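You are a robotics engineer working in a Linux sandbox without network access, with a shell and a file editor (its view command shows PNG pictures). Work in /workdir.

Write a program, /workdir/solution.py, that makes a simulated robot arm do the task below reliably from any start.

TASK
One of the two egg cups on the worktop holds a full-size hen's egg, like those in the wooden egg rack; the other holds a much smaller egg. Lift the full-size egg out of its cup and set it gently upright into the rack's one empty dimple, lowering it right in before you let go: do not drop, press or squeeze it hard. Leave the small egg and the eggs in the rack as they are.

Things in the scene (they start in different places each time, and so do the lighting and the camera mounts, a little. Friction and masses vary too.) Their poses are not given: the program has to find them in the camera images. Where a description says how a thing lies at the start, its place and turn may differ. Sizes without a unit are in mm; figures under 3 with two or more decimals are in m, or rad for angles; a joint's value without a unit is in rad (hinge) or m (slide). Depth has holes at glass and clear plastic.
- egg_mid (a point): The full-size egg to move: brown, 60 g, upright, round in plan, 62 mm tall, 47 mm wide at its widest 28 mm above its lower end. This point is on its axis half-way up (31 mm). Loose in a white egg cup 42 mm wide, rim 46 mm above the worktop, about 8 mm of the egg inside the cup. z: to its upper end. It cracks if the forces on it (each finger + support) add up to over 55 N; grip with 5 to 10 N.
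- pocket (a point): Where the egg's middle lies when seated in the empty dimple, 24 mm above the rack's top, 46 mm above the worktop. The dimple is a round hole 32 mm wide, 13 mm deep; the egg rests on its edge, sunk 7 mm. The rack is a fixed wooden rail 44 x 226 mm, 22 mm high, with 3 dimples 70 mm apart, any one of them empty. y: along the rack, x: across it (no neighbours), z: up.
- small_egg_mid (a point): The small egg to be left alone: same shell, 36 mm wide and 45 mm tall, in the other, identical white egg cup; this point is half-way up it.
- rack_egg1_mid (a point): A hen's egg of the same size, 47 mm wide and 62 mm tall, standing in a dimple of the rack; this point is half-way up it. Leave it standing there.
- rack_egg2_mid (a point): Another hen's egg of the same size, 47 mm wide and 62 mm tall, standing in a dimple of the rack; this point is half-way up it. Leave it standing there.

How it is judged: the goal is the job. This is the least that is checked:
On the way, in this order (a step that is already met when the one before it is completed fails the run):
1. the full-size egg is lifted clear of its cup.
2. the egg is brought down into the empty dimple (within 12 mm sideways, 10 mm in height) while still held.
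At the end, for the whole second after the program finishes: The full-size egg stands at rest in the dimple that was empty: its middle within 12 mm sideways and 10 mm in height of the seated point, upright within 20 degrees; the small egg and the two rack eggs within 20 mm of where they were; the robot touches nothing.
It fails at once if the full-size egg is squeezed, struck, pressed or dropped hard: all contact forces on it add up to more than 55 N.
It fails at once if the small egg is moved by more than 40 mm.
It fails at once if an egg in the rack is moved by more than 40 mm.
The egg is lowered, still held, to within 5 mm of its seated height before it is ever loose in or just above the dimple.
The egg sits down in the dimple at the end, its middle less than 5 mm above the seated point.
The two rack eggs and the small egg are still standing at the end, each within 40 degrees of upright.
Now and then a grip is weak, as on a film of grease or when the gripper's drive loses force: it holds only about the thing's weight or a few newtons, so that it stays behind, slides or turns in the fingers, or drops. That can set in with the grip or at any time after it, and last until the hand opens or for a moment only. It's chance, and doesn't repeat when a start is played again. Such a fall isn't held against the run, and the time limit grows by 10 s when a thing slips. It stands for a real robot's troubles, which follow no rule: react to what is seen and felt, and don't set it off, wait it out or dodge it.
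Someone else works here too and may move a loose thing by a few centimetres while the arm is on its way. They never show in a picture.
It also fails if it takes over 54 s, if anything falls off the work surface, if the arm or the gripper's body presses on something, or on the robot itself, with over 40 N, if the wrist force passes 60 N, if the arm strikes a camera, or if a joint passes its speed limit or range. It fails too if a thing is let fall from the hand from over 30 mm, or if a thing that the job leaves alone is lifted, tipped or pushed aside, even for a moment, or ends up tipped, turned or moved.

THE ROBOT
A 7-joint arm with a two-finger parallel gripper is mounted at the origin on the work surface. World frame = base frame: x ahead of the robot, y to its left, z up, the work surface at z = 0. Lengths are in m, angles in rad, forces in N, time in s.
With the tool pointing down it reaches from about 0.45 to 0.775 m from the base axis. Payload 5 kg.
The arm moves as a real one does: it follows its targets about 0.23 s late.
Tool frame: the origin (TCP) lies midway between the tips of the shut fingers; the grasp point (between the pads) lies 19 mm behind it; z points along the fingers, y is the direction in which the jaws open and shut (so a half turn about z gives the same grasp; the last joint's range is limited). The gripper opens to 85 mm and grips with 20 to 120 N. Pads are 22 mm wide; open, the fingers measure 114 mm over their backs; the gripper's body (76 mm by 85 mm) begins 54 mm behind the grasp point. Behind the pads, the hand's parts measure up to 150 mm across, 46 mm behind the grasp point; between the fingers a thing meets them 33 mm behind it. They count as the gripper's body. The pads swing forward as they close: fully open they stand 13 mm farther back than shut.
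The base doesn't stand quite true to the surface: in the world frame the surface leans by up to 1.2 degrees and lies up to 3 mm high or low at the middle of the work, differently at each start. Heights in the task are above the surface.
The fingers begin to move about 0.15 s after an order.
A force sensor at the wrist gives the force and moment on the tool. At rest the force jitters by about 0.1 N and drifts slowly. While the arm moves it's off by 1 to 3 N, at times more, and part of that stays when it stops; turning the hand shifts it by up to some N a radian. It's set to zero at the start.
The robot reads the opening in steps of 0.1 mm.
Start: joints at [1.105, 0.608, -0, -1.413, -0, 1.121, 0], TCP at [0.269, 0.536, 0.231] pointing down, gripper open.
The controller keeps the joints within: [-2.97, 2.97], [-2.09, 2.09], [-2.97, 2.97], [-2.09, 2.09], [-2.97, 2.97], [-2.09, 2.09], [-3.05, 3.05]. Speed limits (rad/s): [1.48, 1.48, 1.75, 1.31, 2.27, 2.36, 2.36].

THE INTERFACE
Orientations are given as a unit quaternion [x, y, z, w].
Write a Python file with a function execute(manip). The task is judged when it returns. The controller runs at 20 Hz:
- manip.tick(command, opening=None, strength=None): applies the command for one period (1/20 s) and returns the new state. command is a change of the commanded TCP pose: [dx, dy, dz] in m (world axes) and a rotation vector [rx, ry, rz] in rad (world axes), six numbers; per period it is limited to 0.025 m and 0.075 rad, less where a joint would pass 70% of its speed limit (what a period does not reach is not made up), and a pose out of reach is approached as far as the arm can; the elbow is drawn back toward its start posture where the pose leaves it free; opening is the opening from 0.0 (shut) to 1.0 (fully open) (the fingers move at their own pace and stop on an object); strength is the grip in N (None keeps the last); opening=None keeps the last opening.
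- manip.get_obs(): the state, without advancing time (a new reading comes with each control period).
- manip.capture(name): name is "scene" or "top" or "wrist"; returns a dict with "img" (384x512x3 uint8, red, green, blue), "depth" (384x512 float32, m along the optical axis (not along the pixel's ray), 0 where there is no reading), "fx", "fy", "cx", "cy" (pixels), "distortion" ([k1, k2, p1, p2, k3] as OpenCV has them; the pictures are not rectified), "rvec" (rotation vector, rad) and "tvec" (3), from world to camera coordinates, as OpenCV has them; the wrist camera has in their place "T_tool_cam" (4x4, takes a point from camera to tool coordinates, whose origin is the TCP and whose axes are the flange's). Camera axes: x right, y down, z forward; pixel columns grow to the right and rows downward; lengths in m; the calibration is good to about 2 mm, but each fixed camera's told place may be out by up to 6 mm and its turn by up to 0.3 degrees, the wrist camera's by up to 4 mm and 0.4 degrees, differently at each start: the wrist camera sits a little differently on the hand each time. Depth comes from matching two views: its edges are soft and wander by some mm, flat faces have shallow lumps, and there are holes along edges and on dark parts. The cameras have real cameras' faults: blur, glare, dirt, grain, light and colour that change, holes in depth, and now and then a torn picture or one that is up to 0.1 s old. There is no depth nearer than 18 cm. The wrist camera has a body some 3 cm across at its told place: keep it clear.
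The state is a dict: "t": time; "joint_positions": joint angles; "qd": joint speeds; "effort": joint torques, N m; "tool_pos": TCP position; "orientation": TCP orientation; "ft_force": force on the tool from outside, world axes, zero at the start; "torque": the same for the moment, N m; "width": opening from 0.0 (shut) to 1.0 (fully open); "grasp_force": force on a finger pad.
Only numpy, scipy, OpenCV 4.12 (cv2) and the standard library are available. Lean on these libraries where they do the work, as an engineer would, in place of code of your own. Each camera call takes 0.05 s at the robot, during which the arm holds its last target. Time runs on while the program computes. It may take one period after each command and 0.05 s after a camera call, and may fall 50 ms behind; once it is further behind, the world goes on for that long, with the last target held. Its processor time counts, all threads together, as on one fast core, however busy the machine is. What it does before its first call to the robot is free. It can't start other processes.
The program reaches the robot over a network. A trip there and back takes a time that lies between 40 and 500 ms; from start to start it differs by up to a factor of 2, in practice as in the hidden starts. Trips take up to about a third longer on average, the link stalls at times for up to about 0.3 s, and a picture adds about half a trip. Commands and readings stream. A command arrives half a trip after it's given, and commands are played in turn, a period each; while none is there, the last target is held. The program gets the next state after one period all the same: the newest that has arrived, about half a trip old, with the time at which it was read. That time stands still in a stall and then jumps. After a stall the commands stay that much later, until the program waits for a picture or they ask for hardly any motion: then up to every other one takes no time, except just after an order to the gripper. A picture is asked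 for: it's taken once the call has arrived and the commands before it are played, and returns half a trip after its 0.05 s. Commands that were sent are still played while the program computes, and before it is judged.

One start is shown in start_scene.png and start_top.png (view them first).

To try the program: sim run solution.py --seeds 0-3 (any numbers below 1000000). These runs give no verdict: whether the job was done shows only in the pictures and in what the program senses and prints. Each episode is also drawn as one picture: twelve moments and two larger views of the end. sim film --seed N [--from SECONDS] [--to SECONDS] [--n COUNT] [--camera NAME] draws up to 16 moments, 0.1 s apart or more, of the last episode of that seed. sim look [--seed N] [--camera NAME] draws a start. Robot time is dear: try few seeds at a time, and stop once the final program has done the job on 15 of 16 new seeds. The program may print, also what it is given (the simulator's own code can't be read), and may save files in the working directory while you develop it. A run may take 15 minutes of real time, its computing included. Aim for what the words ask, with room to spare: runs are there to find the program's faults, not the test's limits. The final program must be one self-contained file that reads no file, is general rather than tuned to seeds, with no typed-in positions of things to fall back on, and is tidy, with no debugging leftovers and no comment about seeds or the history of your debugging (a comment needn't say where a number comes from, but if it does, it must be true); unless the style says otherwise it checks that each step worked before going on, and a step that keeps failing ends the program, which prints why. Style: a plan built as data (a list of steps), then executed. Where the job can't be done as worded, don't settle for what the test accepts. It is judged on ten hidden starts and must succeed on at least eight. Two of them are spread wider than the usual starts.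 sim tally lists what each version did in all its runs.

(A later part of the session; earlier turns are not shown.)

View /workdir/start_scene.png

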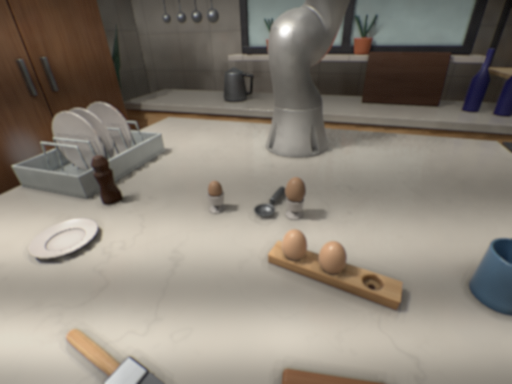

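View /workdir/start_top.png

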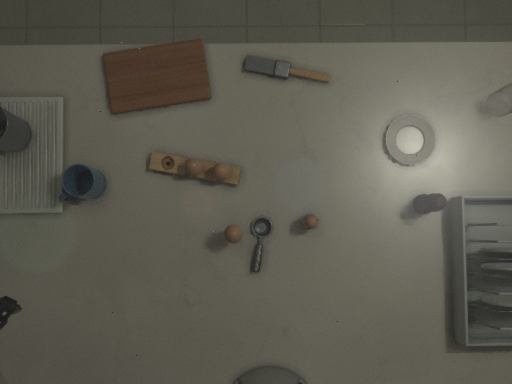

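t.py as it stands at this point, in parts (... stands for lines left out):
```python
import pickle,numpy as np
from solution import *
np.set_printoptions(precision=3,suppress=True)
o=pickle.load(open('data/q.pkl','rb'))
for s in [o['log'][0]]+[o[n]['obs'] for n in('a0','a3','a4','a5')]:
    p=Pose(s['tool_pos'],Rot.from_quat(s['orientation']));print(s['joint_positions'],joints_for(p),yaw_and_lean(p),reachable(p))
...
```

```bash
cd /workdir; python3 - <<'E'
s=open('solution.py').read()
s=s.replace("np.arctan2(m[2, 1], -m[2, 0])","np.arctan2(-m[2, 1], m[2, 0])")
s=s.replace("""        for pose in (look_pose(middle, yaw + 0.7), look_pose(middle, yaw, (-0.35, 0.35)),""","""        lean = 0.35 if np.hypot(*middle[:2]) < MID_REACH else -0.35
        for pose in (look_pose(middle, yaw + 0.7), look_pose(middle, yaw, (lean, -lean)),""")
s=s.replace("JOINT_SPEEDS =","MID_REACH = 0.61\nJOINT_SPEEDS =",1)
open('solution.py','w').write(s)
E
cat > off.py <<'E'
import pickle,numpy as np,time,glob,cv2
from solution import *
np.set_printoptions(precision=4,suppress=True,linewidth=200)
def mk(name,c,obs,fix=None):
    class M:
        get_obs=lambda s:obs
        capture=lambda s,n:c
    r=Robot(M())
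    if fix is not None: r.camera_fix=Pose(fix[0],Rot.from_rotvec(fix[1]))
    return r.look(name)
E
cat > t.py <<'E'
from off import *
o=pickle.load(open('data/q.pkl','rb'))
for n in 'a0 a1 a2 a3 a4 a6 a5'.split():
    t=time.time();v=mk('wrist',o[n],o[n]['obs']);e=measure_egg(v,np.array([.44,.04,.07]),v.worktop());print(n,e,e and outline_support(v,e),time.time()-t)
for n in 'a5 g0 g1 g2 g3'.split():
    t=time.time();v=mk('wrist',o[n],o[n]['obs'])
    if n in('a5','g0'):x=to_tool(e,v.tool)
    s=egg_between_fingers(v,x);print(n,s and (s.waist-x.waist,s.axis,outline_support(v,to_world(s,v.tool))),time.time()-t)
for f in glob.glob('data/r_*'):
    for st,n,c,ob in pickle.load(open(f,'rb'))['shots'][:2]:
        v=mk(n,c,ob);T=v.worktop();print(f,n,[(t[:2].round(3),T.height(t).round(3)) for t in spot_eggs(v,T)])
E
python3 t.py
```

```text
a0 Egg(waist=array([0.4401, 0.037 , 0.0718]), axis=array([-0.0284,  0.0364,  0.9989])) 0.8829163 0.15357089042663574
a1 Egg(waist=array([0.4384, 0.0371, 0.0716]), axis=array([0.026 , 0.0107, 0.9996])) 0.9645405 0.09405112266540527
a2 Egg(waist=array([0.4379, 0.0384, 0.0715]), axis=array([ 0.0186, -0.0182,  0.9997])) 0.9396697 0.10652661323547363
a3 Egg(waist=array([0.4387, 0.0359, 0.0717]), axis=array([-0.0111,  0.0472,  0.9988])) 0.89422154 0.08623123168945312
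a4 Egg(waist=array([0.4383, 0.038 , 0.0718]), axis=array([ 0.0182, -0.0238,  0.9996])) 0.891711 0.09973359107971191
a6 Egg(waist=array([0.4376, 0.0368, 0.0723]), axis=array([0.0164, 0.0273, 0.9995])) 0.96584034 0.11048197746276855
a5 Egg(waist=array([0.4391, 0.0376, 0.0717]), axis=array([-0.0379, -0.021 ,  0.9991])) 0.921825 0.11505270004272461
a5 (array([-0.0014, -0.0003,  0.0056]), array([-0.1689, -0.0512, -0.9843]), np.float32(0.92115617)) 0.056925058364868164
g0 (array([ 0.0024,  0.0016, -0.001 ]), array([-0.1612, -0.1112, -0.9806]), np.float32(0.8604872)) 0.07918691635131836
g1 (array([ 0.0044,  0.0009, -0.0048]), array([-0.0395, -0.0567, -0.9976]), np.float32(0.91411567)) 0.07505083084106445
g2 (array([-0.0014, -0.001 ,  0.0015]), array([-0.0021,  0.0152, -0.9999]), np.float32(0.96882975)) 0.06115984916687012
g3 (array([ 0.0043,  0.0008, -0.0057]), array([-0.0053, -0.0342, -0.9994]), np.float32(0.9217025)) 0.0669560432434082
data/r_7452.pkl top [(array([0.674, 0.159]), np.float64(0.077)), (array([0.659, 0.228]), np.float64(0.076)), (array([0.521, 0.06 ]), np.float64(0.099)), (array([ 0.469, -0.081]), np.float64(0.079))]
data/r_7452.pkl scene [(array([ 0.483, -0.084]), np.float64(0.077)), (array([0.537, 0.056]), np.float64(0.099)), (array([0.69 , 0.155]), np.float64(0.076)), (array([0.678, 0.222]), np.float64(0.077))]
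data/r_2344.pkl top [(array([0.646, 0.061]), np.float64(0.076)), (array([ 0.649, -0.008]), np.float64(0.08)), (array([0.523, 0.211]), np.float64(0.1)), (array([ 0.503, -0.187]), np.float64(0.079))]
data/r_2344.pkl scene [(array([ 0.511, -0.178]), np.float64(0.075)), (array([0.534, 0.218]), np.float64(0.098)), (array([ 0.657, -0.   ]), np.float64(0.075)), (array([0.656, 0.068]), np.float64(0.075))]
data/r_37994.pkl top [(array([ 0.539, -0.047]), np.float64(0.08)), (array([ 0.524, -0.117]), np.float64(0.076)), (array([0.486, 0.122]), np.float64(0.081)), (array([ 0.373, -0.201]), np.float64(0.099))]
data/r_37994.pkl scene [(array([ 0.375, -0.199]), np.float64(0.097)), (array([ 0.53 , -0.112]), np.float64(0.074)), (array([ 0.542, -0.044]), np.float64(0.074)), (array([0.486, 0.122]), np.float64(0.076))]
```

```bash
cd /workdir; sed 's/expected.waist) > 0.004/expected.waist) > 0.008/' solution.py | cat - hook.py > dev.py; sim run dev.py --seeds 1-3
```

```text
seed 1: ran (6.89 s, 0.33 s of it while the program computed)
  peaks (forces smoothed over 0.04 s; joint_speed as a share of its limit): {'wrist_N': 1.31, 'joint_speed': 0.48}
  printed:
      [  0.3] survey             grip 0.0..0.0 end 0.0  dF 0.0
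          egg None
      [  5.5] measure_rack       grip 0.0..0.0 end 0.0  dF 3.0
    Traceback (most recent call last):
      File "/workdir/dev.py", line 736, in execute
        try: _exec(r)
             ~~~~~^^^
      File "/workdir/dev.py", line 697, in execute
        step.action(job)
        ~~~~~~~~~~~^^^^^
      File "/workdir/dev.py", line 714, in f
        try: return st.action(job)
                    ~~~~~~~~~^^^^^
      File "/workdir/dev.py", line 567, in measure_rack
        raise StepFailed("the wrist camera does not see both rack eggs")
    program.StepFailed: the wrist camera does not see both rack eggs
    
    data/r_7452.pkl t 5.4667 trip 0.075
seed 2: ran (31.44 s, 0.56 s of it while the program computed)
  peaks (forces smoothed over 0.04 s; joint_speed as a share of its limit): {'wrist_N': 3.14, 'joint_speed': 0.46}
  printed:
      [  0.5] survey             grip 0.0..0.0 end 0.0  dF 0.0
          cal [ 1.972   0.4312 -0.8315] [ 0.0026  0.0005 -0.    ] gap 70.43
      [  9.1] measure_rack       grip 0.0..0.0 end 0.0  dF 2.7
          egg (array([ 0.3668, -0.204 ,  0.0627]), array([-0.0074, -0.0025,  1.    ]), 0.0665, 0.88)
      [ 11.4] inspect_egg        grip 0.0..0.0 end 0.0  dF 2.2
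      [ 11.4] choose_grasp       grip 0.0..0.0 end 0.0  dF 0.0
          hand (array([-1.2, -0.2,  4.8]), 8.1, 1.0)
          hand (array([ 0.5, -0.2,  1.2]), 11.1, 0.97)
      [ 15.3] reach              grip 0.0..0.0 end 0.0  dF 1.2
          hand (array([1. , 0.1, 0.3]), 8.8, 0.87)
      [ 18.1] grip               grip 0.0..8.2 end 8.2  dF 2.0
          hand (array([ 1.9, -0. , -0.5]), 6.7, 0.79)
      [ 19.2] lift               grip 9.6..9.6 end 9.6  dF 2.9
          hand (array([-2.5, -0.3,  0.5]), 9.4, 0.91)
          hand (array([-2.3, -0.3,  0.5]), 9.1, 0.89)
      [ 23.3] carry              grip 9.6..9.6 end 9.6  dF 2.0
    touch [-0.     -0.      0.0003] [-0.4459 -0.776   1.4804]
      [ 26.7] lower              grip 9.6..9.7 end 9.7  dF 3.7
      [ 28.3] release            grip 0.0..9.7 end 0.0  dF 3.0
          egg (array([0.5478, 0.0204, 0.043 ]), array([-0.0047, -0.0604,  0.9982]), 0.0427, 0.78)
    end [-0.0002 -0.0002  0.0001] 2.636240679948946
      [ 30.0] verify             grip 0.0..0.0 end 0.0  dF 1.8
    data/r_37994.pkl t 29.9917 trip 0.15
seed 3: ran (28.37 s, 0.55 s of it while the program computed)
  peaks (forces smoothed over 0.04 s; joint_speed as a share of its limit): {'wrist_N': 2.64, 'joint_speed': 0.52}
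  printed:
      [  0.4] survey             grip 0.0..0.0 end 0.0  dF 0.0
          cal [-1.5002  1.2607  3.9649] [-0.0022  0.002   0.0003] gap 70.18
      [  8.0] measure_rack       grip 0.0..0.0 end 0.0  dF 2.4
          egg (array([0.5261, 0.2189, 0.0645]), array([-0.0107, -0.0419,  0.9991]), 0.0658, 0.93)
      [ 10.3] inspect_egg        grip 0.0..0.0 end 0.0  dF 2.1
      [ 10.3] choose_grasp       grip 0.0..0.0 end 0.0  dF 0.0
          hand (array([-0.9, -0.1,  6.3]), 14.4, 0.96)
          hand (array([-1.3, -0.1,  2.8]), 5.5, 1.0)
      [ 14.0] reach              grip 0.0..0.0 end 0.0  dF 0.8
          hand (array([-0.8,  0.3,  2. ]), 3.8, 0.95)
      [ 16.0] grip               grip 0.0..8.2 end 8.2  dF 1.5
          hand (array([ 0. , -0. ,  0.1]), 0.3, 0.94)
      [ 16.9] lift               grip 8.2..8.3 end 8.3  dF 2.5
          hand (array([-0.3, -0.1,  0.1]), 2.6, 0.94)
          hand (array([0. , 0. , 0.2]), 1.2, 0.93)
      [ 20.3] carry              grip 8.3..8.3 end 8.3  dF 2.0
    touch [ 0.  0. -0.] [-0.0152  0.2028  1.6061]
      [ 23.8] lower              grip 8.3..8.4 end 8.3  dF 3.6
      [ 25.4] release            grip 0.0..8.3 end 0.0  dF 2.4
          egg (array([0.6461, 0.1355, 0.0431]), array([-0.0116, -0.0318,  0.9994]), 0.0423, 0.77)
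    end [-0.0005  0.0002  0.0002] 1.445907470725587
      [ 26.9] verify             grip 0.0..0.0 end 0.0  dF 1.9
    data/r_2344.pkl t 26.9167 trip 0.1
seed 1 drawn, picture: /workdir/pics/film_8_1.png
seed 2 drawn, picture: /workdir/pics/film_8_2.png
seed 3 drawn, picture: /workdir/pics/film_8_3.png
3 run
```

```bash
cd /workdir; cat > t.py <<'E'
from off import *
ims=[]
for f in['37994','2344']:
    row=[];row2=[]
    for st,n,c,ob in pickle.load(open(f'data/r_{f}.pkl','rb'))['shots'][6:12]:
        im=c['img'][170:370,170:330];row.append(im[...,::-1]);g=im.astype('f4')+5
        row2.append(cv2.cvtColor(np.clip(np.log(g[...,0]/g[...,1])*600+40,0,255).astype('u1'),cv2.COLOR_GRAY2BGR))
    ims+=[np.hstack(row),np.hstack(row2)]
cv2.imwrite('a.png',cv2.resize(np.vstack(ims),None,fx=1.7,fy=1.7))
ims=[]
for st,n,c,ob in pickle.load(open(f'data/r_7452.pkl','rb'))['shots'][2:]:
    v=mk(n,c,ob);T=v.worktop();print(spot_eggs(v,T));h=cv2.applyColorMap(np.clip(T.height(v.points)*3000,0,255).astype('u1'),2);h[~v.valid]=0
    ims.append(np.hstack([c['img'][...,::-1],h]))
cv2.imwrite('b.png',np.vstack(ims))
E
python3 t.py
```

View /workdir/a.png

View /workdir/b.png

View /workdir/pics/film_8_2.png

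```text
[array([0.6655, 0.2262, 0.0766]), array([0.6778, 0.1592, 0.0763])]
[array([0.665 , 0.2257, 0.0762]), array([0.6771, 0.1588, 0.076 ])]
```

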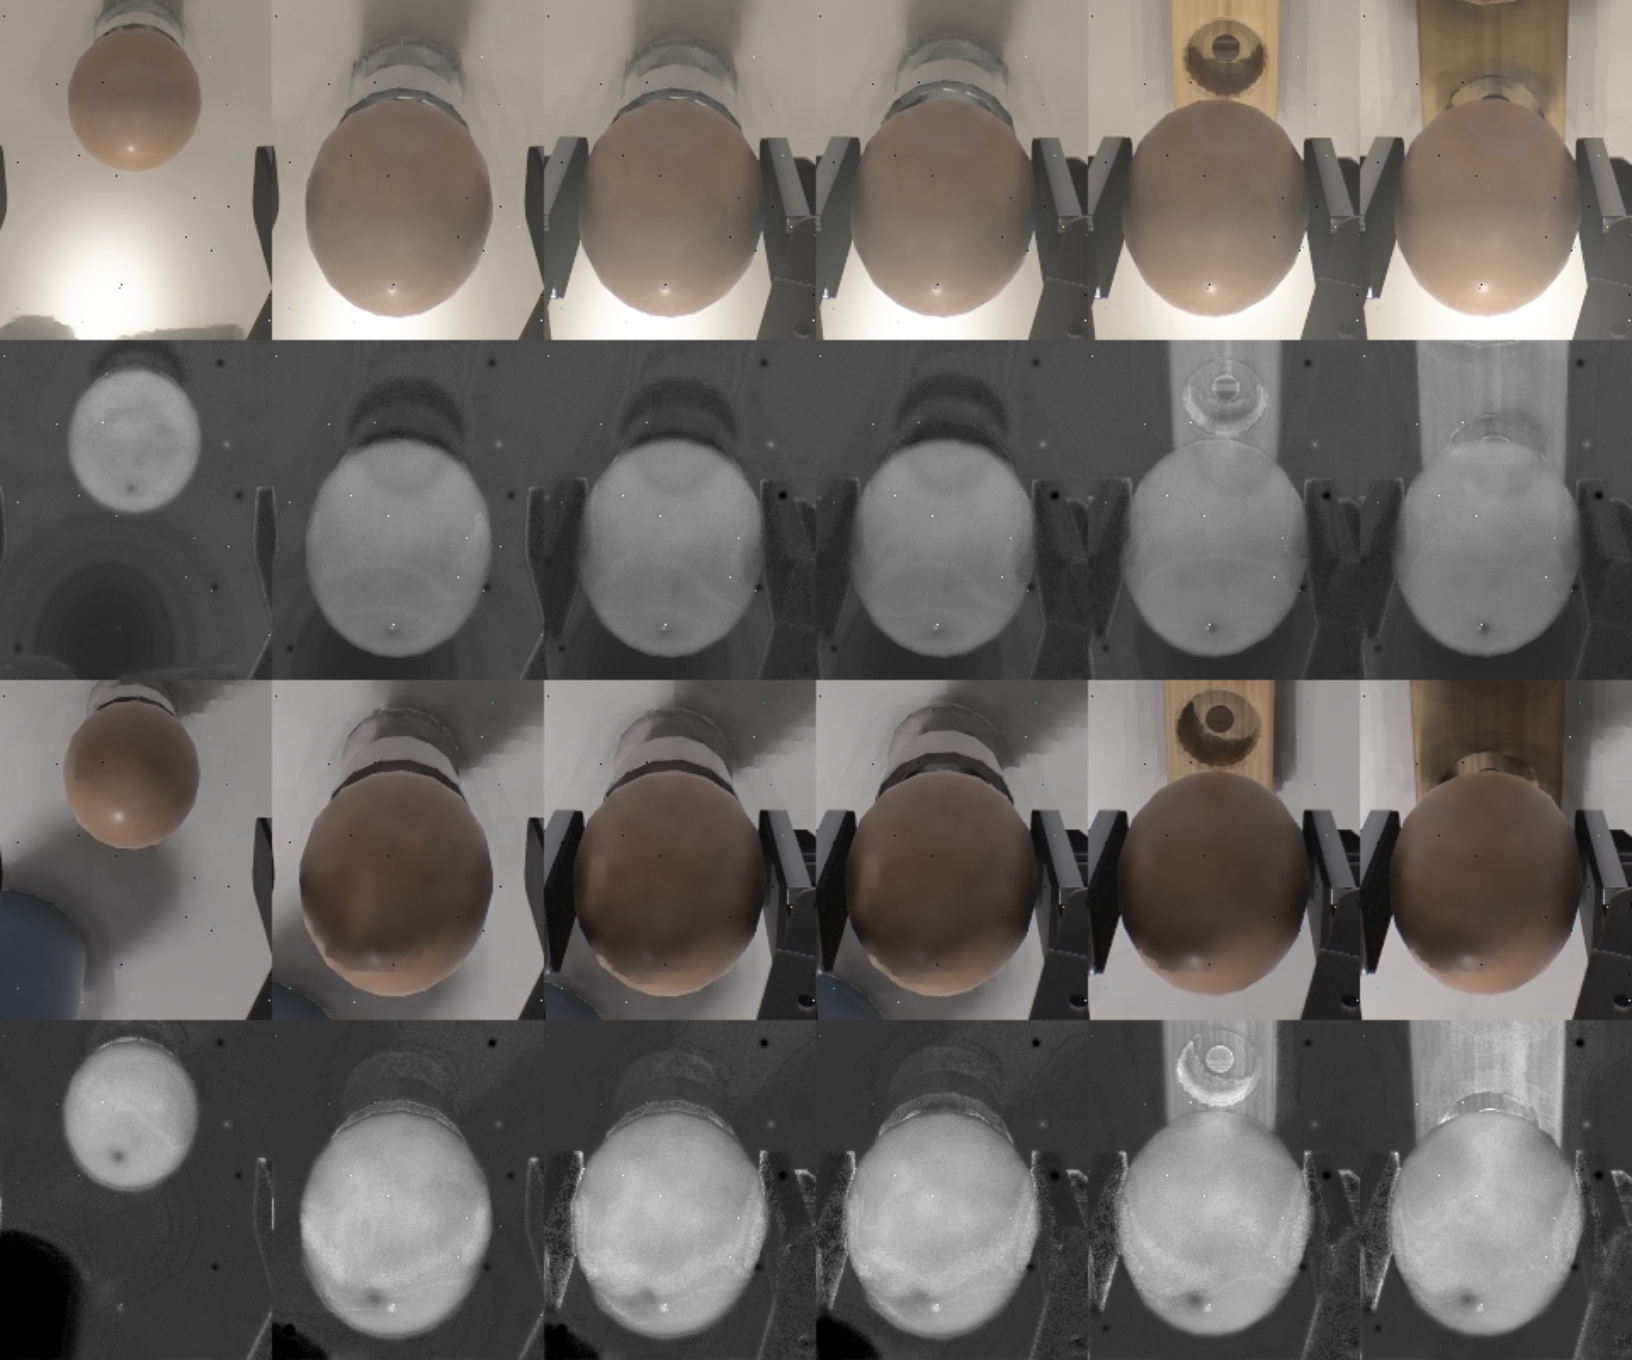

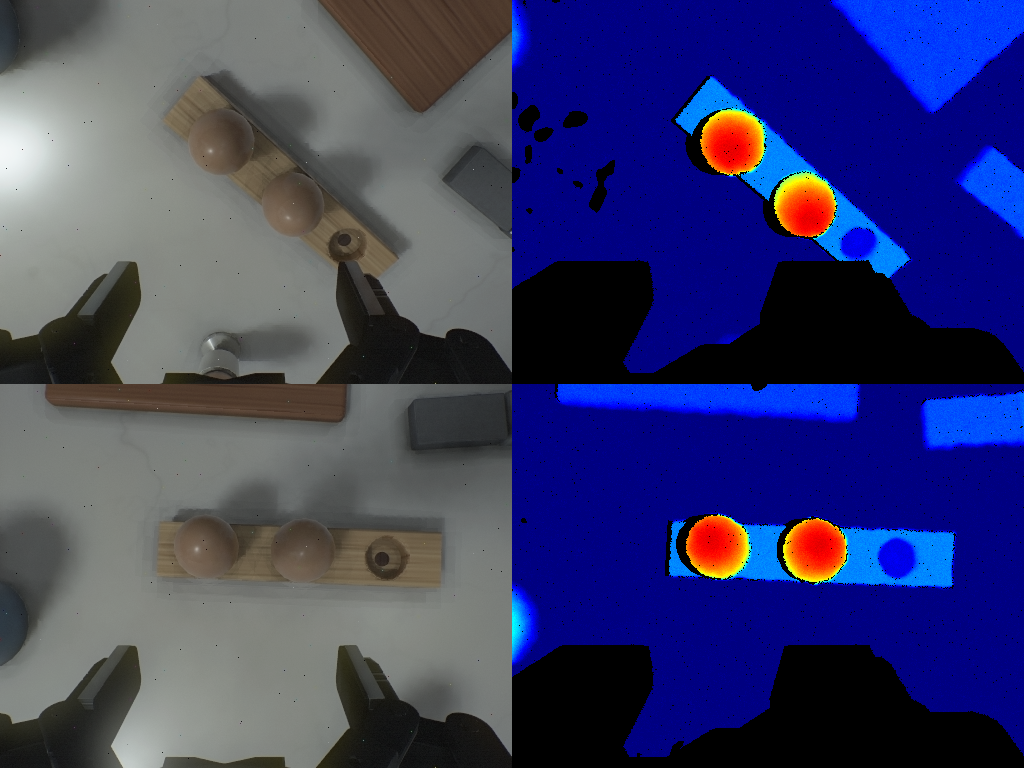

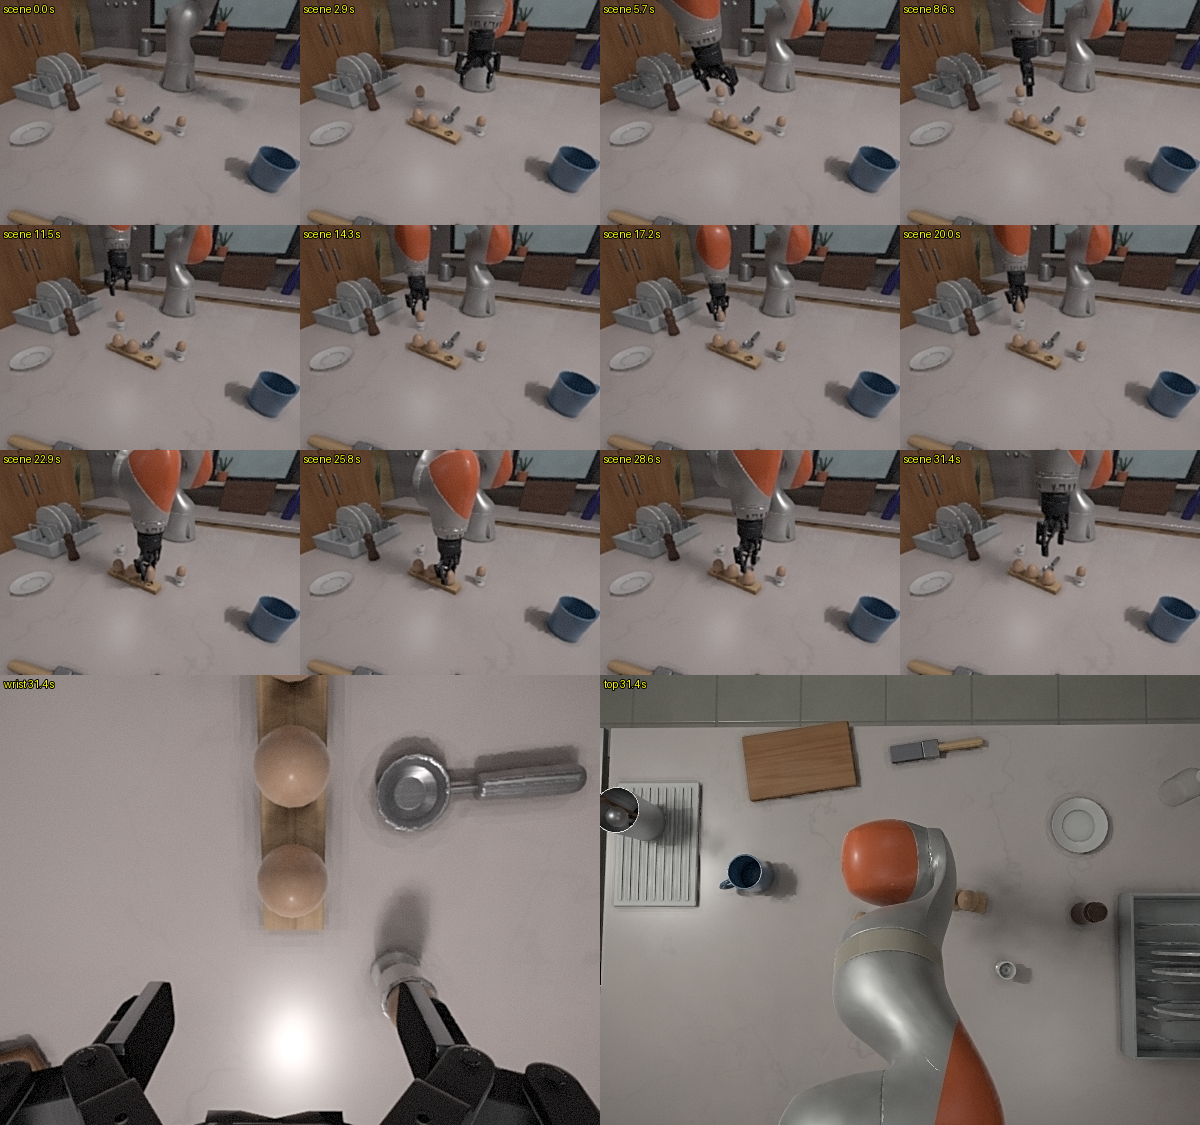

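```bash
cd /workdir; cat > ed.py <<'EOF'
s=open('solution.py').read()
def rep(a,b):
    global s
    assert s.count(a)==1,(s.count(a),a)
    s=s.replace(a,b)
def span(a,b,new):
    global s
    i=s.index(a); j=s.index(b,i) if b else len(s)
    s=s[:i]+new+s[j:]
def save(): open('solution.py','w').write(s)
EOF
cat > e1.py <<'EOF'
from ed import *
rep('''        self.image = cv2.GaussianBlur(cv2.medianBlur(shot["img"], 3).astype(np.float32), (0, 0), 0.7)
''','''        image = cv2.GaussianBlur(cv2.medianBlur(shot["img"], 3).astype(np.float32), (0, 0), 0.7)
        self.red = image[..., 0]
        self.redness = np.log((self.red + 15) / (image[..., 1] + 15))    # little changed by shade
''')
span("    def colours(","    def worktop",'''    def redness_at(self, pixels):
        return cv2.remap(self.redness, pixels.astype(np.float32), None, cv2.INTER_LINEAR,
                         borderMode=cv2.BORDER_REPLICATE)

''')
span("def warmth(","def pocket_beside",'''def spot_eggs(view, table, known=()):
    """The tops of the brown, egg-sized lumps in a view, other than eggs at known places."""
    plain = view.raised(table, -0.004, 0.004) > 0
    brown = view.redness > np.median(view.redness[plain][::17]) + 0.04
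    dark = 0.35 * np.median(view.red[plain][::17])
    lumps = view.raised(table, 0.033, 0.20) & brown
    lumps[lumps > 0] = clear_of(view.points[lumps > 0], known, EGG_RADIUS + 0.003)
    count, labels, stats, _ = cv2.connectedComponentsWithStats(lumps)
    tops = []
    for label in range(1, count):
        if stats[label, cv2.CC_STAT_AREA] < 30:
            continue
        mask = labels == label
        points = view.points[mask]
        heights = table.height(points)
        top = np.percentile(heights, 98)
        cap = heights > top - 0.022
        spread = np.percentile(plan_distance(points[cap], points[cap].mean(0)), 90)
        if top < 0.112 and 0.008 < spread < 0.034 and np.median(view.red[mask][cap]) > dark:
            tops.append(table.at_height(points[heights > top - 0.010].mean(0), top))
    return tops


''')
rep('''def thinned(''','''def clear_of(points, places, radius):
    """Which points lie, in plan, more than a radius from all the places."""
    return (plan_distance(points[:, None], np.reshape(places, (-1, 3))) > radius).all(1)


def thinned(''')
span("def edges_near(","def calibrate(",'''def upper_shell(waist):
    """Points on the upper half of a standing egg."""
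    rise, turn = (grid.ravel() for grid in np.meshgrid(np.arange(6) * 0.3, np.arange(16) * np.pi / 8))
    radius = EGG_RADIUS * np.cos(rise)
    return waist + np.c_[radius * np.cos(turn), radius * np.sin(turn), EGG_ABOVE * np.sin(rise)]


def edges_near(view, egg, reach):
    """Where brown ends within a reach (pixels) of an egg's outline: pixels, normals, strengths."""
    pixels = outline(view, egg)
    normals = unit(np.roll(pixels, -1, 0) - np.roll(pixels, 1, 0))[:, ::-1] * [1, -1]
    normals *= np.sign(normals[0] @ (pixels[0] - pixels.mean(0)))
    samples = pixels[:, None] + np.arange(-reach - 1.5, reach + 1.6, 0.25)[:, None] * normals[:, None]
    redness = view.redness_at(samples)
    fall = redness[:, :-12] - redness[:, 12:]
    return samples[np.arange(len(samples)), fall.argmax(1) + 6], normals, np.clip(fall.max(1) / 0.08, 0, 1)


def outline_support(view, egg):
    """How much of an egg's outline shows as an edge, from 0 to 1."""
    return edges_near(view, egg, 1.0)[2].mean()


def moved(egg, motion):
    return Egg(egg.waist + motion[:3], cv2.Rodrigues(motion[3:])[0] @ egg.axis)


def freedoms(shifts, turns=()):
    """The motions open to a fit, as rows: shifts along and turns about the given directions."""
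    return np.array([np.r_[0.001 * d, 0, 0, 0] for d in shifts] + [np.r_[0, 0, 0, 0.05 * d] for d in turns])


def fit_egg(view, guess, motions, points=np.empty((0, 3)), reaches=(5, 2.5)):
    """Fit an egg to depth points and to edges within each reach (pixels; 0: depth alone).

    Returns the egg and the cost of the fit."""
    def residuals(x, edges):
        egg = moved(guess, x @ motions)
        terms = [x / 30, shell_distance(points, egg) / 0.001]
        if edges:
            pixels, normals, strengths = edges
            terms.append(strengths * ((outline(view, egg) @ normals.T).max(0) - (pixels * normals).sum(1)))
        return np.concatenate(terms)

    x = np.zeros(len(motions))
    for reach in reaches:
        edges = edges_near(view, moved(guess, x @ motions), reach) if reach else None
        result = least_squares(residuals, x, args=(edges,), loss="soft_l1", f_scale=0.6,
                               ftol=1e-4, max_nfev=20)
        x = result.x
    return moved(guess, x @ motions), result.cost


def measure_egg(view, near, table, known=(), upright=False):
    """The full-size egg closest to a point, from a wrist view; None if there is none."""
    for top in sorted(spot_eggs(view, table, known), key=lambda top: plan_distance(top, near)):
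        points = view.points[view.valid & (view.points[..., 2] > top[2] - 0.022)]
        points = points[distance(points, top) < 0.040]
        points = points[::max(1, len(points) // 400)]
        guesses = [Egg(top - EGG_ABOVE * table.normal, table.normal)]
        egg = fit_egg(view, guesses[0], freedoms(np.eye(3)), points, (0,))[0]
        if not upright:
            if abs(table.height(top) - WAIST_IN_CUP - EGG_ABOVE) > 0.003:
                length = np.linalg.svd(points[:, :2] - points[:, :2].mean(0), full_matrices=False)[2][0]
                guesses += [Egg(top - EGG_RADIUS * UP, sign * np.append(length, 0)) for sign in (1, -1)]
            fits = [fit_egg(view, guess, freedoms(np.eye(3), swing(UP, guess.axis).apply(np.eye(3)[:2])),
                            points, (0, 4, 2)) for guess in guesses]
            tilted = min(fits, key=lambda fit: fit[1])[0]
            if angle_between(tilted.axis, table.normal) > LEAST_TILT:
                egg = tilted
        if np.median(abs(shell_distance(points, egg))) < 0.001:
            return egg
    return None


def egg_from_outline(view, expected, gripped):
    """The egg near an expected tool-frame pose, too close for depth; None if it isn't there.

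    A gripped egg can only have slid down or turned about the jaws' axis."""
    guess = to_world(expected, view.tool)
    motions = freedoms(np.eye(3))
    if gripped:
        motions = freedoms([-UP], [view.tool.rot.apply([0, 1, 0])])
        guess = max((moved(guess, np.array([slide, turn]) @ motions)
                     for slide in (0, 3, 6, 9, 12) for turn in (0, 6, -6, 12, -12)),
                    key=lambda egg: outline_support(view, egg) - 0.1 * angle_between(egg.axis, guess.axis))
    egg = fit_egg(view, guess, motions)[0]
    return to_tool(egg, view.tool) if outline_support(view, egg) > 0.45 else None


''')
rep("TOUCH_FORCE, BUMP","LEAST_TILT, MOST_TILT = 0.10, 0.22      # the least that is measured, the most that is left\nTOUCH_FORCE, BUMP")
rep('''        self.picture_times = []
''','''        self.picture_times = []
        self.egg_felt = None        # while gripping: when the pads last felt the egg
''')
rep('''        self.target = target

''','''        self.target = target
        if self.egg_felt is not None:
            if self.state["grasp_force"] > 0.05:
                self.egg_felt, self.empty_ticks = self.time, 0
            else:
                self.empty_ticks += 1
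                if self.empty_ticks > 3:
                    raise StepFailed("the egg has slipped out of the fingers")

''')
rep('''        self.egg_felt = None        # while gripping: when the pads last felt the egg
''','''        self.holding, self.empty_ticks = False, 0
''')
span("        if self.egg_felt is not None","    def wait",'''        self.empty_ticks = self.empty_ticks + 1 if self.state["grasp_force"] < 0.05 else 0
        if self.holding and self.empty_ticks > 3:
            raise StepFailed("the egg has slipped out of the fingers")

''')
rep('''        joint_time =''','''        if length < 1e-5 and turn < 1e-4:
            return
        joint_time =''')
rep('''def backed(''','''def lifted_to(pose, level):
    return shifted(pose, max(level - pose.pos[2], 0.0) * UP)


def backed(''')
span("# ---------------------------------------------------------------- the steps",None,'''# ---------------------------------------------------------------- the steps

class Job:
    """The steps of the plan, their remedies, and what they have found out."""

    def __init__(self, manip):
        self.robot = Robot(manip)
        self.deadline = TIME_LIMIT
        self.table = None
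        self.scenery = None         # obstacle points from the survey
        self.obstacles = None       # the same with those last seen around the egg
        self.rack_eggs = self.empty_side = self.rack_yaw = self.pocket = None
        self.bystanders = []        # tops of the eggs to leave alone
        self.egg = self.goal = None         # where the egg is and where it goes next
        self.grasp = self.seat = None       # tool poses for taking it and putting it down
        self.held = self.held_seen = None   # the gripped egg (tool frame): as it is, as it shows

    # -- finding things

    def survey(self):
        """Find the rack and the full-size egg with the fixed cameras."""
        views = [self.robot.look(name) for name in ("top", "scene")]
        tables = [view.worktop() for view in views]
        self.table = tables[0]
        tops, points, heights = [], [], []
        for view, table in zip(views, tables):
            tops += [self.table.at_height(top, table.height(top)) for top in spot_eggs(view, table)
                     if all(plan_distance(top, other) > 0.035 for other in tops)]
            points.append(view.points[view.valid][::2])
            heights.append(table.height(points[-1]))
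        rack_high = [top for top in tops if abs(self.table.height(top) - WAIST_IN_RACK - EGG_ABOVE) < 0.013]
        a, b, self.empty_side = spot_rack(rack_high, np.vstack(points), np.concatenate(heights))
        self.rack_eggs = np.array([self.table.at_height(top, WAIST_IN_RACK) for top in (a, b)])
        misfits = [abs(self.table.height(top) - WAIST_IN_CUP - EGG_ABOVE) for top in tops]
        if min(misfits) > 0.012:
            raise StepFailed("no full-size egg in a cup is in sight")
        top = tops.pop(int(np.argmin(misfits)))
        self.egg, self.bystanders = Egg(self.table.at_height(top, WAIST_IN_CUP), UP), tops
        points = views[0].obstacles(self.table)
        points = points[clear_of(points, [top, a, b], 0.04) & clear_of(points, self.robot.pose.pos, 0.15)]
        self.scenery = self.obstacles = points

    def measure_rack(self):
        """View the rack's eggs from three sides, to locate the dimple and calibrate the camera."""
        middle = self.rack_eggs.mean(0)
        yaw = wrap(bearing(self.rack_eggs[1] - self.rack_eggs[0]) + np.pi / 2, bearing(middle), np.pi)
        lean = 0.35 if np.hypot(*middle[:2]) < MID_REACH else -0.35
        poses = look_pose(middle, yaw + 0.7), look_pose(middle, yaw, (lean, -lean)), look_pose(middle, yaw - 0.7)
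        fix, waists, normal = calibrate(*zip(*[self.sight_rack(pose) for pose in poses]))
        if abs(distance(*waists) - RACK_PITCH * (1 if self.empty_side else 2)) > 0.004:
            raise StepFailed("the rack eggs are not spaced like the dimples")
        self.robot.camera_fix, self.rack_eggs, self.rack_yaw = fix, waists, bearing(waists[1] - waists[0])
        self.table = Plane(waists.mean(0) - WAIST_IN_RACK * normal, normal)
        self.pocket = Egg(self.table.at_height(pocket_beside(*waists, self.empty_side), WAIST_IN_RACK), normal)
        survey_error = middle - waists.mean(0)
        self.bystanders = np.array(self.bystanders) - survey_error
        self.scenery = self.obstacles = np.vstack([self.scenery - survey_error, *map(upper_shell, waists)])

    def sight_rack(self, pose):
        self.travel(pose, 0.0003)
        for _ in range(3):
            view = self.robot.look("wrist")
            table = view.worktop()
            eggs = [measure_egg(view, near, table, upright=True) for near in self.rack_eggs]
            if all(egg and distance(egg.waist, near) < 0.03 for egg, near in zip(eggs, self.rack_eggs)):
                return view.tool, np.array([egg.waist for egg in eggs]), table.normal
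        raise StepFailed("the wrist camera does not see both rack eggs")

    def sight_egg(self):
        """Measure the egg until two pictures agree; False if they never do."""
        last = None
        for _ in range(4):
            view = self.robot.look("wrist")
            table = view.worktop()
            egg = measure_egg(view, self.egg.waist, table, self.rack_eggs)
            if egg is None:
                continue
            self.egg = egg
            if last and distance(egg.waist, last.waist) < 0.0012:
                upright = angle_between(egg.axis, table.normal) < LEAST_TILT
                self.egg = Egg((egg.waist + last.waist) / 2, self.table.normal if upright else egg.axis)
                points = view.obstacles(table)
                points = points[clear_of(points, [egg.waist, *self.rack_eggs], 0.031)
                                & (shell_distance(points, egg) > 0.006)]
                self.obstacles = np.vstack([self.scenery, points])
                return True
            last = egg
        if last is None:
            raise StepFailed("the egg is not where it was expected")
        return False

    def inspect_egg(self):
        """Measure the egg from straight above, following it if it has moved."""
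        self.robot.opening = FULL_OPENING
        for _ in range(6):
            aim = self.egg.waist
            yaw = wrap(self.rack_yaw, yaw_and_lean(self.robot.target)[0], np.pi)
            self.travel(look_pose(aim, np.clip(yaw, bearing(aim) - 2.3, bearing(aim) + 2.3)), 0.0003)
            if self.sight_egg() and distance(self.egg.waist, aim) < 0.03:
                return
        raise StepFailed("the egg keeps moving")

    # -- planning

    def travel(self, goal, tolerance, floor=0.0):
        """Go to a pose at the lowest level, from a floor up, that clears hand and egg."""
        def clear(pose):
            return (hand_clearance(pose, robot.opening, points, self.table) > 0.015
                    and distance(points, pose.pos + pose.rot.apply(GRASP_SPOT)).min(initial=1) > 0.042)

        robot, points = self.robot, self.obstacles[self.obstacles[:, 2] > 0.05]
        for level in np.arange(max(floor, min(robot.target.pos[2], goal.pos[2])), 0.32, 0.02):
            start, end = lifted_to(robot.target, level), lifted_to(goal, level)
            if all(map(clear, path(start, end, np.linspace(0, 1, 12)))):
                robot.glide(start)
                robot.glide(end)
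                robot.move(goal, tolerance)
                return
        raise StepFailed("there is no free way for the hand")

    def best_hold(self, egg, held, opening):
        """The cost and the tool pose that best have an egg held in a given way at a given pose."""
        points = self.obstacles[plan_distance(self.obstacles, egg.waist) < 0.25]
        first = self.rack_yaw if angle_between(egg.axis, UP) < 0.5 else bearing(egg.axis)
        stance, hold = swing(UP, egg.axis), swing(held.axis, -UP)
        present_yaw = yaw_and_lean(self.robot.target)[0]
        best = np.inf, None
        for rot in stance * yawed(first + np.arange(16) * np.pi / 8) * hold:
            rise = rot.as_matrix()[2]
            if abs(rise[1]) > 0.35 or rise[2] > -0.5:
                continue
            pose = pose_with(held.waist, egg.waist, rot)
            if reachable(pose) and reachable(backed(pose, STAND_OFF)):
                clearance = hand_clearance(pose, opening, points, self.table)
                if clearance > 0.002:
                    cost = 0.02 / min(clearance, 0.02) + 0.3 * abs(yaw_and_lean(pose)[0] - present_yaw)
                    best = min(best, (cost, pose), key=lambda option: option[0])
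        return best

    def transfer(self, egg, goal, slants):
        """Tool poses at both ends, for the first slant of the fingers to the egg that suits both."""
        for slant in np.radians(slants):
            options = []
            for sign in (1, -1) if slant else (1,):
                held = Egg(GRASP_SPOT, np.array([sign * np.sin(slant), 0.0, -np.cos(slant)]))
                cost, grasp = self.best_hold(egg, held, APPROACH_OPENING)
                seat_cost, seat = self.best_hold(goal, held, RELEASE_OPENING) if grasp else (0, None)
                if seat:
                    options.append((cost + seat_cost, grasp, seat))
            if options:
                return min(options, key=lambda option: option[0])[1:]
        return None

    def resting_places(self):
        """Ways to lay the egg on a free part of the worktop, for a second grasp."""
        spots = np.array([[r * np.cos(a), r * np.sin(a), 0.0] for r in MID_REACH - np.arange(4) * 0.04
                          for a in bearing(self.pocket.waist) + np.arange(-6, 7) * 0.1])
        room = np.array([plan_distance(self.obstacles, spot).min() for spot in spots])
        merit = np.minimum(room, 0.10) - 0.05 * plan_distance(spots, self.egg.waist)
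        for spot in spots[np.argsort(-merit)[:2]]:
            for turn in (1.3, -1.3, 0.0):
                axis = Rot.from_euler("z", turn).apply(unit(spot))
                yield Egg(self.table.at_height(spot, EGG_RADIUS), axis)

    def choose_grasp(self):
        """Plan straight to the dimple or, if one grasp can't right the egg, by way of the worktop."""
        slants = (0, 10, 20, 30, 40, 45, 50, 55)
        self.goal, poses = self.pocket, self.transfer(self.egg, self.pocket, slants)
        if not poses and angle_between(self.egg.axis, UP) > MOST_TILT:
            tilt = np.degrees(angle_between(self.egg.axis, UP))
            for self.goal in self.resting_places():
                poses = (self.transfer(self.goal, self.pocket, slants)
                         and self.transfer(self.egg, self.goal, ((90 + tilt) / 2, 65, 115)))
                if poses:
                    break
        if not poses:
            raise StepFailed("the egg can't be grasped where it is")
        self.grasp, self.seat = poses

    # -- handling the egg

    def reach(self):
        """Bring the fingers around the egg, checking on the way that it is still there."""
        self.robot.opening = APPROACH_OPENING
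        self.travel(backed(self.grasp, STAND_OFF), 0.001)
        self.check_unmoved()
        self.robot.move(self.grasp, speed=0.10, guarded=True)
        self.check_unmoved()

    def check_unmoved(self):
        """Check that the egg shows where it was measured; returns it as seen (tool frame)."""
        for _ in range(2):
            view = self.robot.look("wrist")
            seen = egg_from_outline(view, to_tool(self.egg, view.tool), gripped=False)
            if seen:
                miss = np.cross(to_world(seen, view.tool).waist - self.egg.waist,
                                unit(self.egg.waist - view.camera.pos))
                if np.linalg.norm(miss) < 0.0035:
                    return seen
        raise StepFailed("the egg has moved")

    def grip(self):
        """Close until the pads read the wanted force."""
        robot = self.robot
        robot.set_opening(2 * EGG_RADIUS + 0.003, 0.06)
        robot.set_opening(2 * EGG_RADIUS - 0.0007, 0.012)
        for _ in range(8):
            robot.wait(0.25 + robot.trip)
            lack = GRIP_FORCE - robot.state["grasp_force"]
            stalled = robot.state["width"] * FULL_OPENING - robot.opening > 0.0007
            if abs(lack) < GRIP_TOLERANCE or stalled:
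                break
            robot.opening -= lack / PAD_STIFFNESS
        if abs(lack) > 2 * GRIP_TOLERANCE:
            raise StepFailed("the grip does not reach its force")
        egg = to_tool(self.egg, robot.pose)
        self.held = Egg(egg.waist * [1, 0, 1], egg.axis)
        self.held_seen = self.check_unmoved()
        self.held_seen = self.sight_held()
        robot.holding = True

    def sight_held(self):
        for _ in range(3):
            seen = egg_from_outline(self.robot.look("wrist"), self.held_seen, gripped=True)
            if seen:
                return seen
        raise StepFailed("the egg does not show between the fingers")

    def has_slipped(self):
        """Look at the held egg; if two pictures show it moved in the fingers, note its new pose."""
        for _ in range(2):
            seen = self.sight_held()
            slide, turn = seen.waist - self.held_seen.waist, swing(self.held_seen.axis, seen.axis)
            if np.linalg.norm(slide) < 0.0012 and turn.magnitude() < 1.5 * LEAST_TILT:
                return False
        self.held, self.held_seen = Egg(self.held.waist + slide, turn.apply(self.held.axis)), seen
        self.seat = pose_with(self.held.waist, self.goal.waist, self.seat.rot)
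        self.deadline = TIME_LIMIT + SLIP_BONUS
        return True

    def lift(self):
        """Ease the egg off its support and check that it follows the hand."""
        self.robot.move(shifted(self.grasp, 0.006 * UP), 0.0015, acceleration=0.3)
        if self.has_slipped():
            raise StepFailed("the egg slides in the fingers")

    def carry(self):
        """Take the egg to just above its goal, allowing for any slip on the way."""
        level = self.table.at_height(self.seat.pos, WAIST_IN_RACK + EGG_ABOVE + EGG_BELOW + 0.006)[2]
        self.travel(lifted_to(self.seat, level), 0.005, level)
        if self.has_slipped() and angle_between(self.seat.rot.apply(self.held.axis), self.goal.axis) > LEAST_TILT:
            self.seat = self.best_hold(self.goal, self.held, RELEASE_OPENING)[1] or self.seat
            self.travel(lifted_to(self.seat, level), 0.005, level)
        self.robot.move(shifted(self.seat, HOVER * UP), 0.003, guarded=True)
        self.has_slipped()

    def creep_down(self):
        """Sink until the egg is borne and take the pressure off; returns the force that was met."""
        robot = self.robot
        forces = [robot.force]
        while robot.target.pos[2] > self.seat.pos[2] - 0.003:
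            read_at = robot.time
            robot.tick(shifted(robot.target, -CREEP_SPEED * PERIOD * UP))
            while robot.time == read_at:
                robot.tick()
            felt = robot.force - np.median(forces[-20:], axis=0)
            if felt[2] > TOUCH_FORCE:
                robot.tick(lifted_to(robot.target, robot.pose.pos[2]))
                return felt
            forces.append(robot.force)
        raise StepFailed("no touch is felt where the egg should be borne")

    def lower(self):
        """Lower the egg until it sits, giving way to the dimple's edge if that comes early."""
        robot = self.robot
        robot.move(shifted(self.seat, CREEP_FROM * UP), speed=0.035, guarded=True)
        for _ in range(6):
            felt = self.creep_down()
            if robot.pose.pos[2] < self.seat.pos[2] + 0.0015:
                return
            robot.tick(shifted(robot.target, 0.0008 * unit(felt) * [1, 1, 0]))
            robot.wait(0.3 + robot.trip)
        raise StepFailed("the egg stops short of its seat")

    def release(self):
        """Open slowly and draw the hand straight back."""
        robot = self.robot
        robot.holding = False
        robot.set_opening(max(robot.opening, 2 * EGG_RADIUS + 0.001), 0.008)
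        robot.set_opening(max(robot.opening, RELEASE_OPENING), 0.05)
        ordered = robot.time
        while robot.state["width"] * FULL_OPENING < RELEASE_OPENING - 0.003:
            robot.tick()
            if robot.time > ordered + 3.0:
                raise StepFailed("the fingers do not open")
        robot.glide(backed(robot.target, STAND_OFF), speed=0.15)

    def verify(self):
        self.egg = self.goal
        if self.goal is not self.pocket:
            raise StepFailed("the egg needs a second grasp to be stood up")
        self.inspect_egg()
        if distance(self.egg.waist, self.pocket.waist) > 0.004:
            raise StepFailed("the egg does not sit in the dimple")
        if angle_between(self.egg.axis, self.pocket.axis) > MOST_TILT:
            raise StepFailed("the egg leans in the dimple")

    # -- remedies

    def put_back(self):
        """Lower a sliding egg back to where it was taken from, and let go."""
        robot = self.robot
        robot.holding = False
        if robot.state["grasp_force"] > 0.05:
            rise = to_world(self.held, robot.target).waist[2] - self.egg.waist[2]
            robot.move(shifted(robot.target, -max(rise - 0.0015, 0.0) * UP), 0.001, speed=0.02, guarded=True)
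        self.release()

    def search(self):
        """Find a lost egg: from high above, then with the arm out of the top camera's way."""
        robot = self.robot
        robot.opening = FULL_OPENING
        for pose in (lifted_to(robot.target, robot.home.pos[2]), robot.home):
            self.travel(pose, 0.003)
            for name in ("wrist", "top", "scene"):
                view = robot.look(name)
                tops = [top for top in spot_eggs(view, view.worktop(), self.rack_eggs)
                        if plan_distance(self.bystanders, top).min() > 0.038]
                if tops:
                    self.egg = Egg(min(tops, key=lambda top: top[2]) - EGG_RADIUS * UP, UP)
                    return
        raise StepFailed("the egg is nowhere in sight")

    def regain(self):
        """After trouble in carrying: put the egg down if it is still held, else look for it."""
        if self.robot.empty_ticks == 0:
            self.travel(lifted_to(self.seat, self.robot.target.pos[2]), 0.001)
            self.lower()
            self.egg = self.goal
            self.release()
        else:
            self.deadline = TIME_LIMIT + SLIP_BONUS
            self.release()
            self.search()


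# When a step fails, its remedy is applied and the plan resumes at the named step.
PLAN = [
    Step("survey", Job.survey, remedy=None, resume="survey", tries=5),
    Step("measure rack", Job.measure_rack, remedy=None, resume="measure rack", tries=3),
    Step("inspect egg", Job.inspect_egg, remedy=Job.search, resume="inspect egg", tries=4),
    Step("choose grasp", Job.choose_grasp, remedy=None, resume="inspect egg", tries=3),
    Step("reach", Job.reach, remedy=Job.release, resume="inspect egg", tries=4),
    Step("grip", Job.grip, remedy=Job.release, resume="inspect egg", tries=3),
    Step("lift", Job.lift, remedy=Job.put_back, resume="inspect egg", tries=3),
    Step("carry", Job.carry, remedy=Job.regain, resume="inspect egg", tries=3),
    Step("lower", Job.lower, remedy=Job.release, resume="verify", tries=3),
    Step("release", Job.release, remedy=None, resume="release", tries=2),
    Step("verify", Job.verify, remedy=None, resume="inspect egg", tries=3),
]


def execute(manip):
    job, failures, index = Job(manip), Counter(), 0
    names = [step.name for step in PLAN]
    while index < len(PLAN):
        step = PLAN[index]
        if job.robot.time > job.deadline - 4.0 and not job.robot.holding:
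            print(f"Stopped before '{step.name}': out of time.")
            return
        try:
            step.action(job)
            index += 1
        except StepFailed as failure:
            print(f"'{step.name}' failed: {failure}.")
            failures[step.name] += 1
            try:
                if step.remedy:
                    step.remedy(job)
            except StepFailed as setback:
                print(f"Stopped: {setback}.")
                return
            if failures[step.name] >= step.tries:
                print(f"Stopped: '{step.name}' failed {step.tries} times.")
                return
            index = names.index(step.resume)
    print("Done: the egg stands in the dimple.")
''')
save()
EOF
python3 e1.py; python3 - <<'E'
s=open('hook.py').read()
s=s.replace('egg_between_fingers','egg_from_outline').replace('(v,e):','(v,e,gripped):').replace('_ebf(v,e)','_ebf(v,e,gripped)')
open('hook.py','w').write(s)
E
cat > t.py <<'E'
from off import *
import solution as S
o=pickle.load(open('data/q.pkl','rb'))
for n in 'a0 a1 a2 a3 a4 a6 a5'.split():
    t=time.time();v=mk('wrist',o[n],o[n]['obs']);T=v.worktop();e=measure_egg(v,np.array([.40,-.1,.07]),T);print(n,e,e and outline_support(v,e),time.time()-t)
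    for top in spot_eggs(v,T):
        P=v.points[v.valid & (v.points[..., 2] > top[2] - 0.022)];P=P[distance(P,top)<.04]
        g=fit_egg(v,Egg(top-.034*UP,UP),freedoms(np.eye(3),np.eye(3)[:2]),P[::max(1,len(P)//400)],(0,4,2))[0];print('     ',top,np.percentile(abs(shell_distance(P,g)),[50,80]),g.axis,outline_support(v,g))
for f in['37994','2344','7452']:
    d=pickle.load(open(f'data/r_{f}.pkl','rb'));print(f)
    for st,n,c,ob in d['shots']:
        t=time.time();v=mk(n,c,ob,d['fix']);T=v.worktop()
        if st=='survey': print(n,[(t[:2].round(3),float(T.height(t).round(3))) for t in spot_eggs(v,T)])
        elif st=='measure_rack': print([measure_egg(v,t,T,upright=True).waist for t in sorted(spot_eggs(v,T),key=lambda t:t[1])])
        elif st in('inspect_egg','verify'): e=measure_egg(v,v.tool.pos,T);print(e,time.time()-t)
        elif st in('reach','grip'):
            x=to_tool(e,v.tool);s=egg_from_outline(v,x,False);print(st,s.waist-x.waist,outline_support(v,to_world(s,v.tool)));ref=egg_from_outline(v,s,True)
        else:
            s=egg_from_outline(v,ref,True);print(st,s.waist-ref.waist,s.axis,angle_between(s.axis,ref.axis),outline_support(v,to_world(s,v.tool)),time.time()-t)
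E
python3 t.py
```

```text
a0 Egg(waist=array([ 0.4106, -0.1143,  0.0513]), axis=array([-0.1924,  0.4613,  0.8661])) 0.30758014 0.22771430015563965
      [ 0.4052 -0.102   0.084 ] [0.0007 0.0014] [-0.1786  0.4692  0.8648] 0.30867168
      [0.4383 0.0364 0.106 ] [0.0004 0.0007] [-0.0564  0.0095  0.9984] 0.9691616
a1 Egg(waist=array([ 0.4014, -0.1173,  0.0518]), axis=array([0.1801, 0.6633, 0.7263])) 0.32973307 0.1817166805267334
      [0.4398 0.04   0.1052] [0.0004 0.0007] [0.0288 0.0231 0.9993] 0.9981135
      [ 0.6619 -0.0231  0.0523] [0.0017 0.003 ] [ 0.152  -0.9261  0.3453] 0.05276813
      [ 0.4056 -0.0969  0.0809] [0.0008 0.0015] [0.1947 0.663  0.7229] 0.3284022
a2 Egg(waist=array([ 0.3968, -0.1109,  0.0501]), axis=array([0.3934, 0.3654, 0.8436])) 0.3065329 0.17404866218566895
      [0.4416 0.0368 0.1056] [0.0004 0.0007] [ 0.0596 -0.0293  0.9978] 0.98323405
      [ 0.4075 -0.1006  0.0819] [0.0006 0.0012] [0.4186 0.3596 0.8339] 0.30876815
a3 Egg(waist=array([0.4384, 0.0365, 0.0717]), axis=array([ 0.0046, -0.0097,  0.9999])) 0.9893116 0.07848000526428223
      [0.4386 0.0371 0.1059] [0.0004 0.0007] [0.0137 0.0309 0.9994] 0.9834709
a4 Egg(waist=array([ 0.4025, -0.117 ,  0.0535]), axis=array([0.1367, 0.6704, 0.7293])) 0.3727397 0.19795513153076172
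      [0.4383 0.0428 0.106 ] [0.0004 0.0007] [0.0001 0.0314 0.9995] 0.9729357
      [ 0.6614 -0.0256  0.0524] [0.0012 0.0022] [ 0.0856 -0.6506  0.7546] 0.14583051
      [ 0.4055 -0.0984  0.0831] [0.0005 0.0011] [0.122  0.662  0.7395] 0.37543184
      [ 0.6525 -0.152   0.0772] [0.0006 0.0011] [-0.0363  0.0977  0.9946] 0.69272923
a6 Egg(waist=array([0.4376, 0.0371, 0.0724]), axis=array([ 0.0067, -0.0091,  0.9999])) 0.9979057 0.2932114601135254
      [0.4381 0.0395 0.1066] [0.0004 0.0007] [0.035  0.0436 0.9984] 0.997744
      [ 0.6616 -0.0226  0.0514] [0.0014 0.0027] [ 0.1413 -0.9249  0.353 ] 0.056799844
      [ 0.3944 -0.0935  0.0703] [0.0012 0.0022] [-0.2888  0.1388  0.9473] 0.38447285
      [ 0.6635 -0.144   0.0716] [0.0005 0.0009] [-0.019  -0.0431  0.9989] 0.30457917
a5 Egg(waist=array([ 0.4064, -0.1112,  0.0355]), axis=array([-0.0896,  0.4551,  0.8859])) 0.18083744 0.24665260314941406
      [0.4399 0.0397 0.106 ] [0.0004 0.0007] [-0.0134  0.047   0.9988] 0.99070835
      [ 0.3981 -0.0903  0.0622] [0.0008 0.0017] [-0.0948  0.4624  0.8816] 0.18057008
37994
top [(array([ 0.539, -0.047]), 0.08), (array([ 0.524, -0.117]), 0.076), (array([0.486, 0.122]), 0.081), (array([ 0.373, -0.201]), 0.099)]
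scene [(array([ 0.374, -0.2  ]), 0.096), (array([ 0.53 , -0.112]), 0.075), (array([ 0.542, -0.045]), 0.074), (array([0.486, 0.122]), 0.075)]
[array([ 0.4957, -0.3865,  0.0222]), array([ 0.5249, -0.1176,  0.0407]), array([ 0.5363, -0.048 ,  0.0421])]
[array([ 0.3665, -0.2039,  0.0632]), array([ 0.5251, -0.1177,  0.041 ]), array([ 0.5365, -0.0483,  0.0422]), array([0.4746, 0.124 , 0.0517])]
[array([ 0.5248, -0.1175,  0.0409]), array([ 0.5248, -0.1175,  0.0409]), array([ 0.5363, -0.0483,  0.0419]), array([0.4785, 0.126 , 0.0376])]
Egg(waist=array([ 0.3668, -0.2036,  0.0627]), axis=array([-0.0024, -0.0157,  0.9999])) 0.10228133201599121
reach [-0.0021 -0.0003  0.0044] 0.832106
reach [-0.0014 -0.0004  0.0014] 0.7538049
grip [-0.0012 -0.0003  0.0011] 0.74245614
lift [ 0.      0.     -0.0001] [ 0.0185 -0.0004 -0.9998] 0.013354000122174633 0.7594849 0.044055938720703125
carry [ 0.      0.     -0.0001] [ 0.0198 -0.0004 -0.9998] 0.014654737280382451 0.6504033 0.04839968681335449
carry [-0.     -0.      0.0001] [ 0.0188 -0.0004 -0.9998] 0.01361921127971269 0.6374917 0.04263782501220703
Egg(waist=array([0.5478, 0.0198, 0.043 ]), axis=array([-0.002 , -0.0151,  0.9999])) 0.16286039352416992
2344
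top [(array([0.646, 0.061]), 0.076), (array([ 0.649, -0.008]), 0.08), (array([0.523, 0.211]), 0.1), (array([ 0.503, -0.187]), 0.079)]
scene [(array([ 0.509, -0.177]), 0.076), (array([0.534, 0.217]), 0.098), (array([ 0.658, -0.001]), 0.075), (array([0.655, 0.068]), 0.075)]
[array([ 0.6514, -0.0042,  0.042 ]), array([0.6489, 0.0656, 0.0425])]
[array([ 0.6512, -0.0045,  0.0419]), array([0.6491, 0.0654, 0.0425])]
[array([ 0.6512, -0.0047,  0.0419]), array([0.6488, 0.0652, 0.0424])]
Egg(waist=array([0.5263, 0.2185, 0.0645]), axis=array([-0.0195, -0.0076,  0.9998])) 0.08079147338867188
reach [-0.0036 -0.0004  0.0066] 0.8542967
reach [-0.0025 -0.0002  0.0027] 0.79976356
grip [-0.0019  0.      0.002 ] 0.79910994
lift [-0.     -0.      0.0003] [-0.011   0.0196 -0.9997] 0.015156356640326782 0.8070109 0.045033931732177734
carry [-0.     -0.      0.0007] [ 0.0075  0.0196 -0.9998] 0.0033323916086786167 0.7496306 0.04253506660461426
carry [-0.     -0.      0.0008] [ 0.0052  0.0196 -0.9998] 0.0009885902037761372 0.70954 0.03879046440124512
Egg(waist=array([0.6463, 0.1354, 0.0431]), axis=array([-0.0198, -0.0075,  0.9998])) 0.19661402702331543
7452
top [(array([0.674, 0.159]), 0.077), (array([0.659, 0.228]), 0.076), (array([0.521, 0.06 ]), 0.099), (array([ 0.469, -0.081]), 0.079)]
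scene [(array([ 0.484, -0.084]), 0.075), (array([0.537, 0.056]), 0.099), (array([0.69 , 0.155]), 0.076), (array([0.678, 0.223]), 0.076)]
[array([0.6762, 0.1562, 0.0424]), array([0.6634, 0.2253, 0.0424])]
[array([0.6773, 0.1583, 0.042 ]), array([0.6648, 0.2271, 0.0422])]
```

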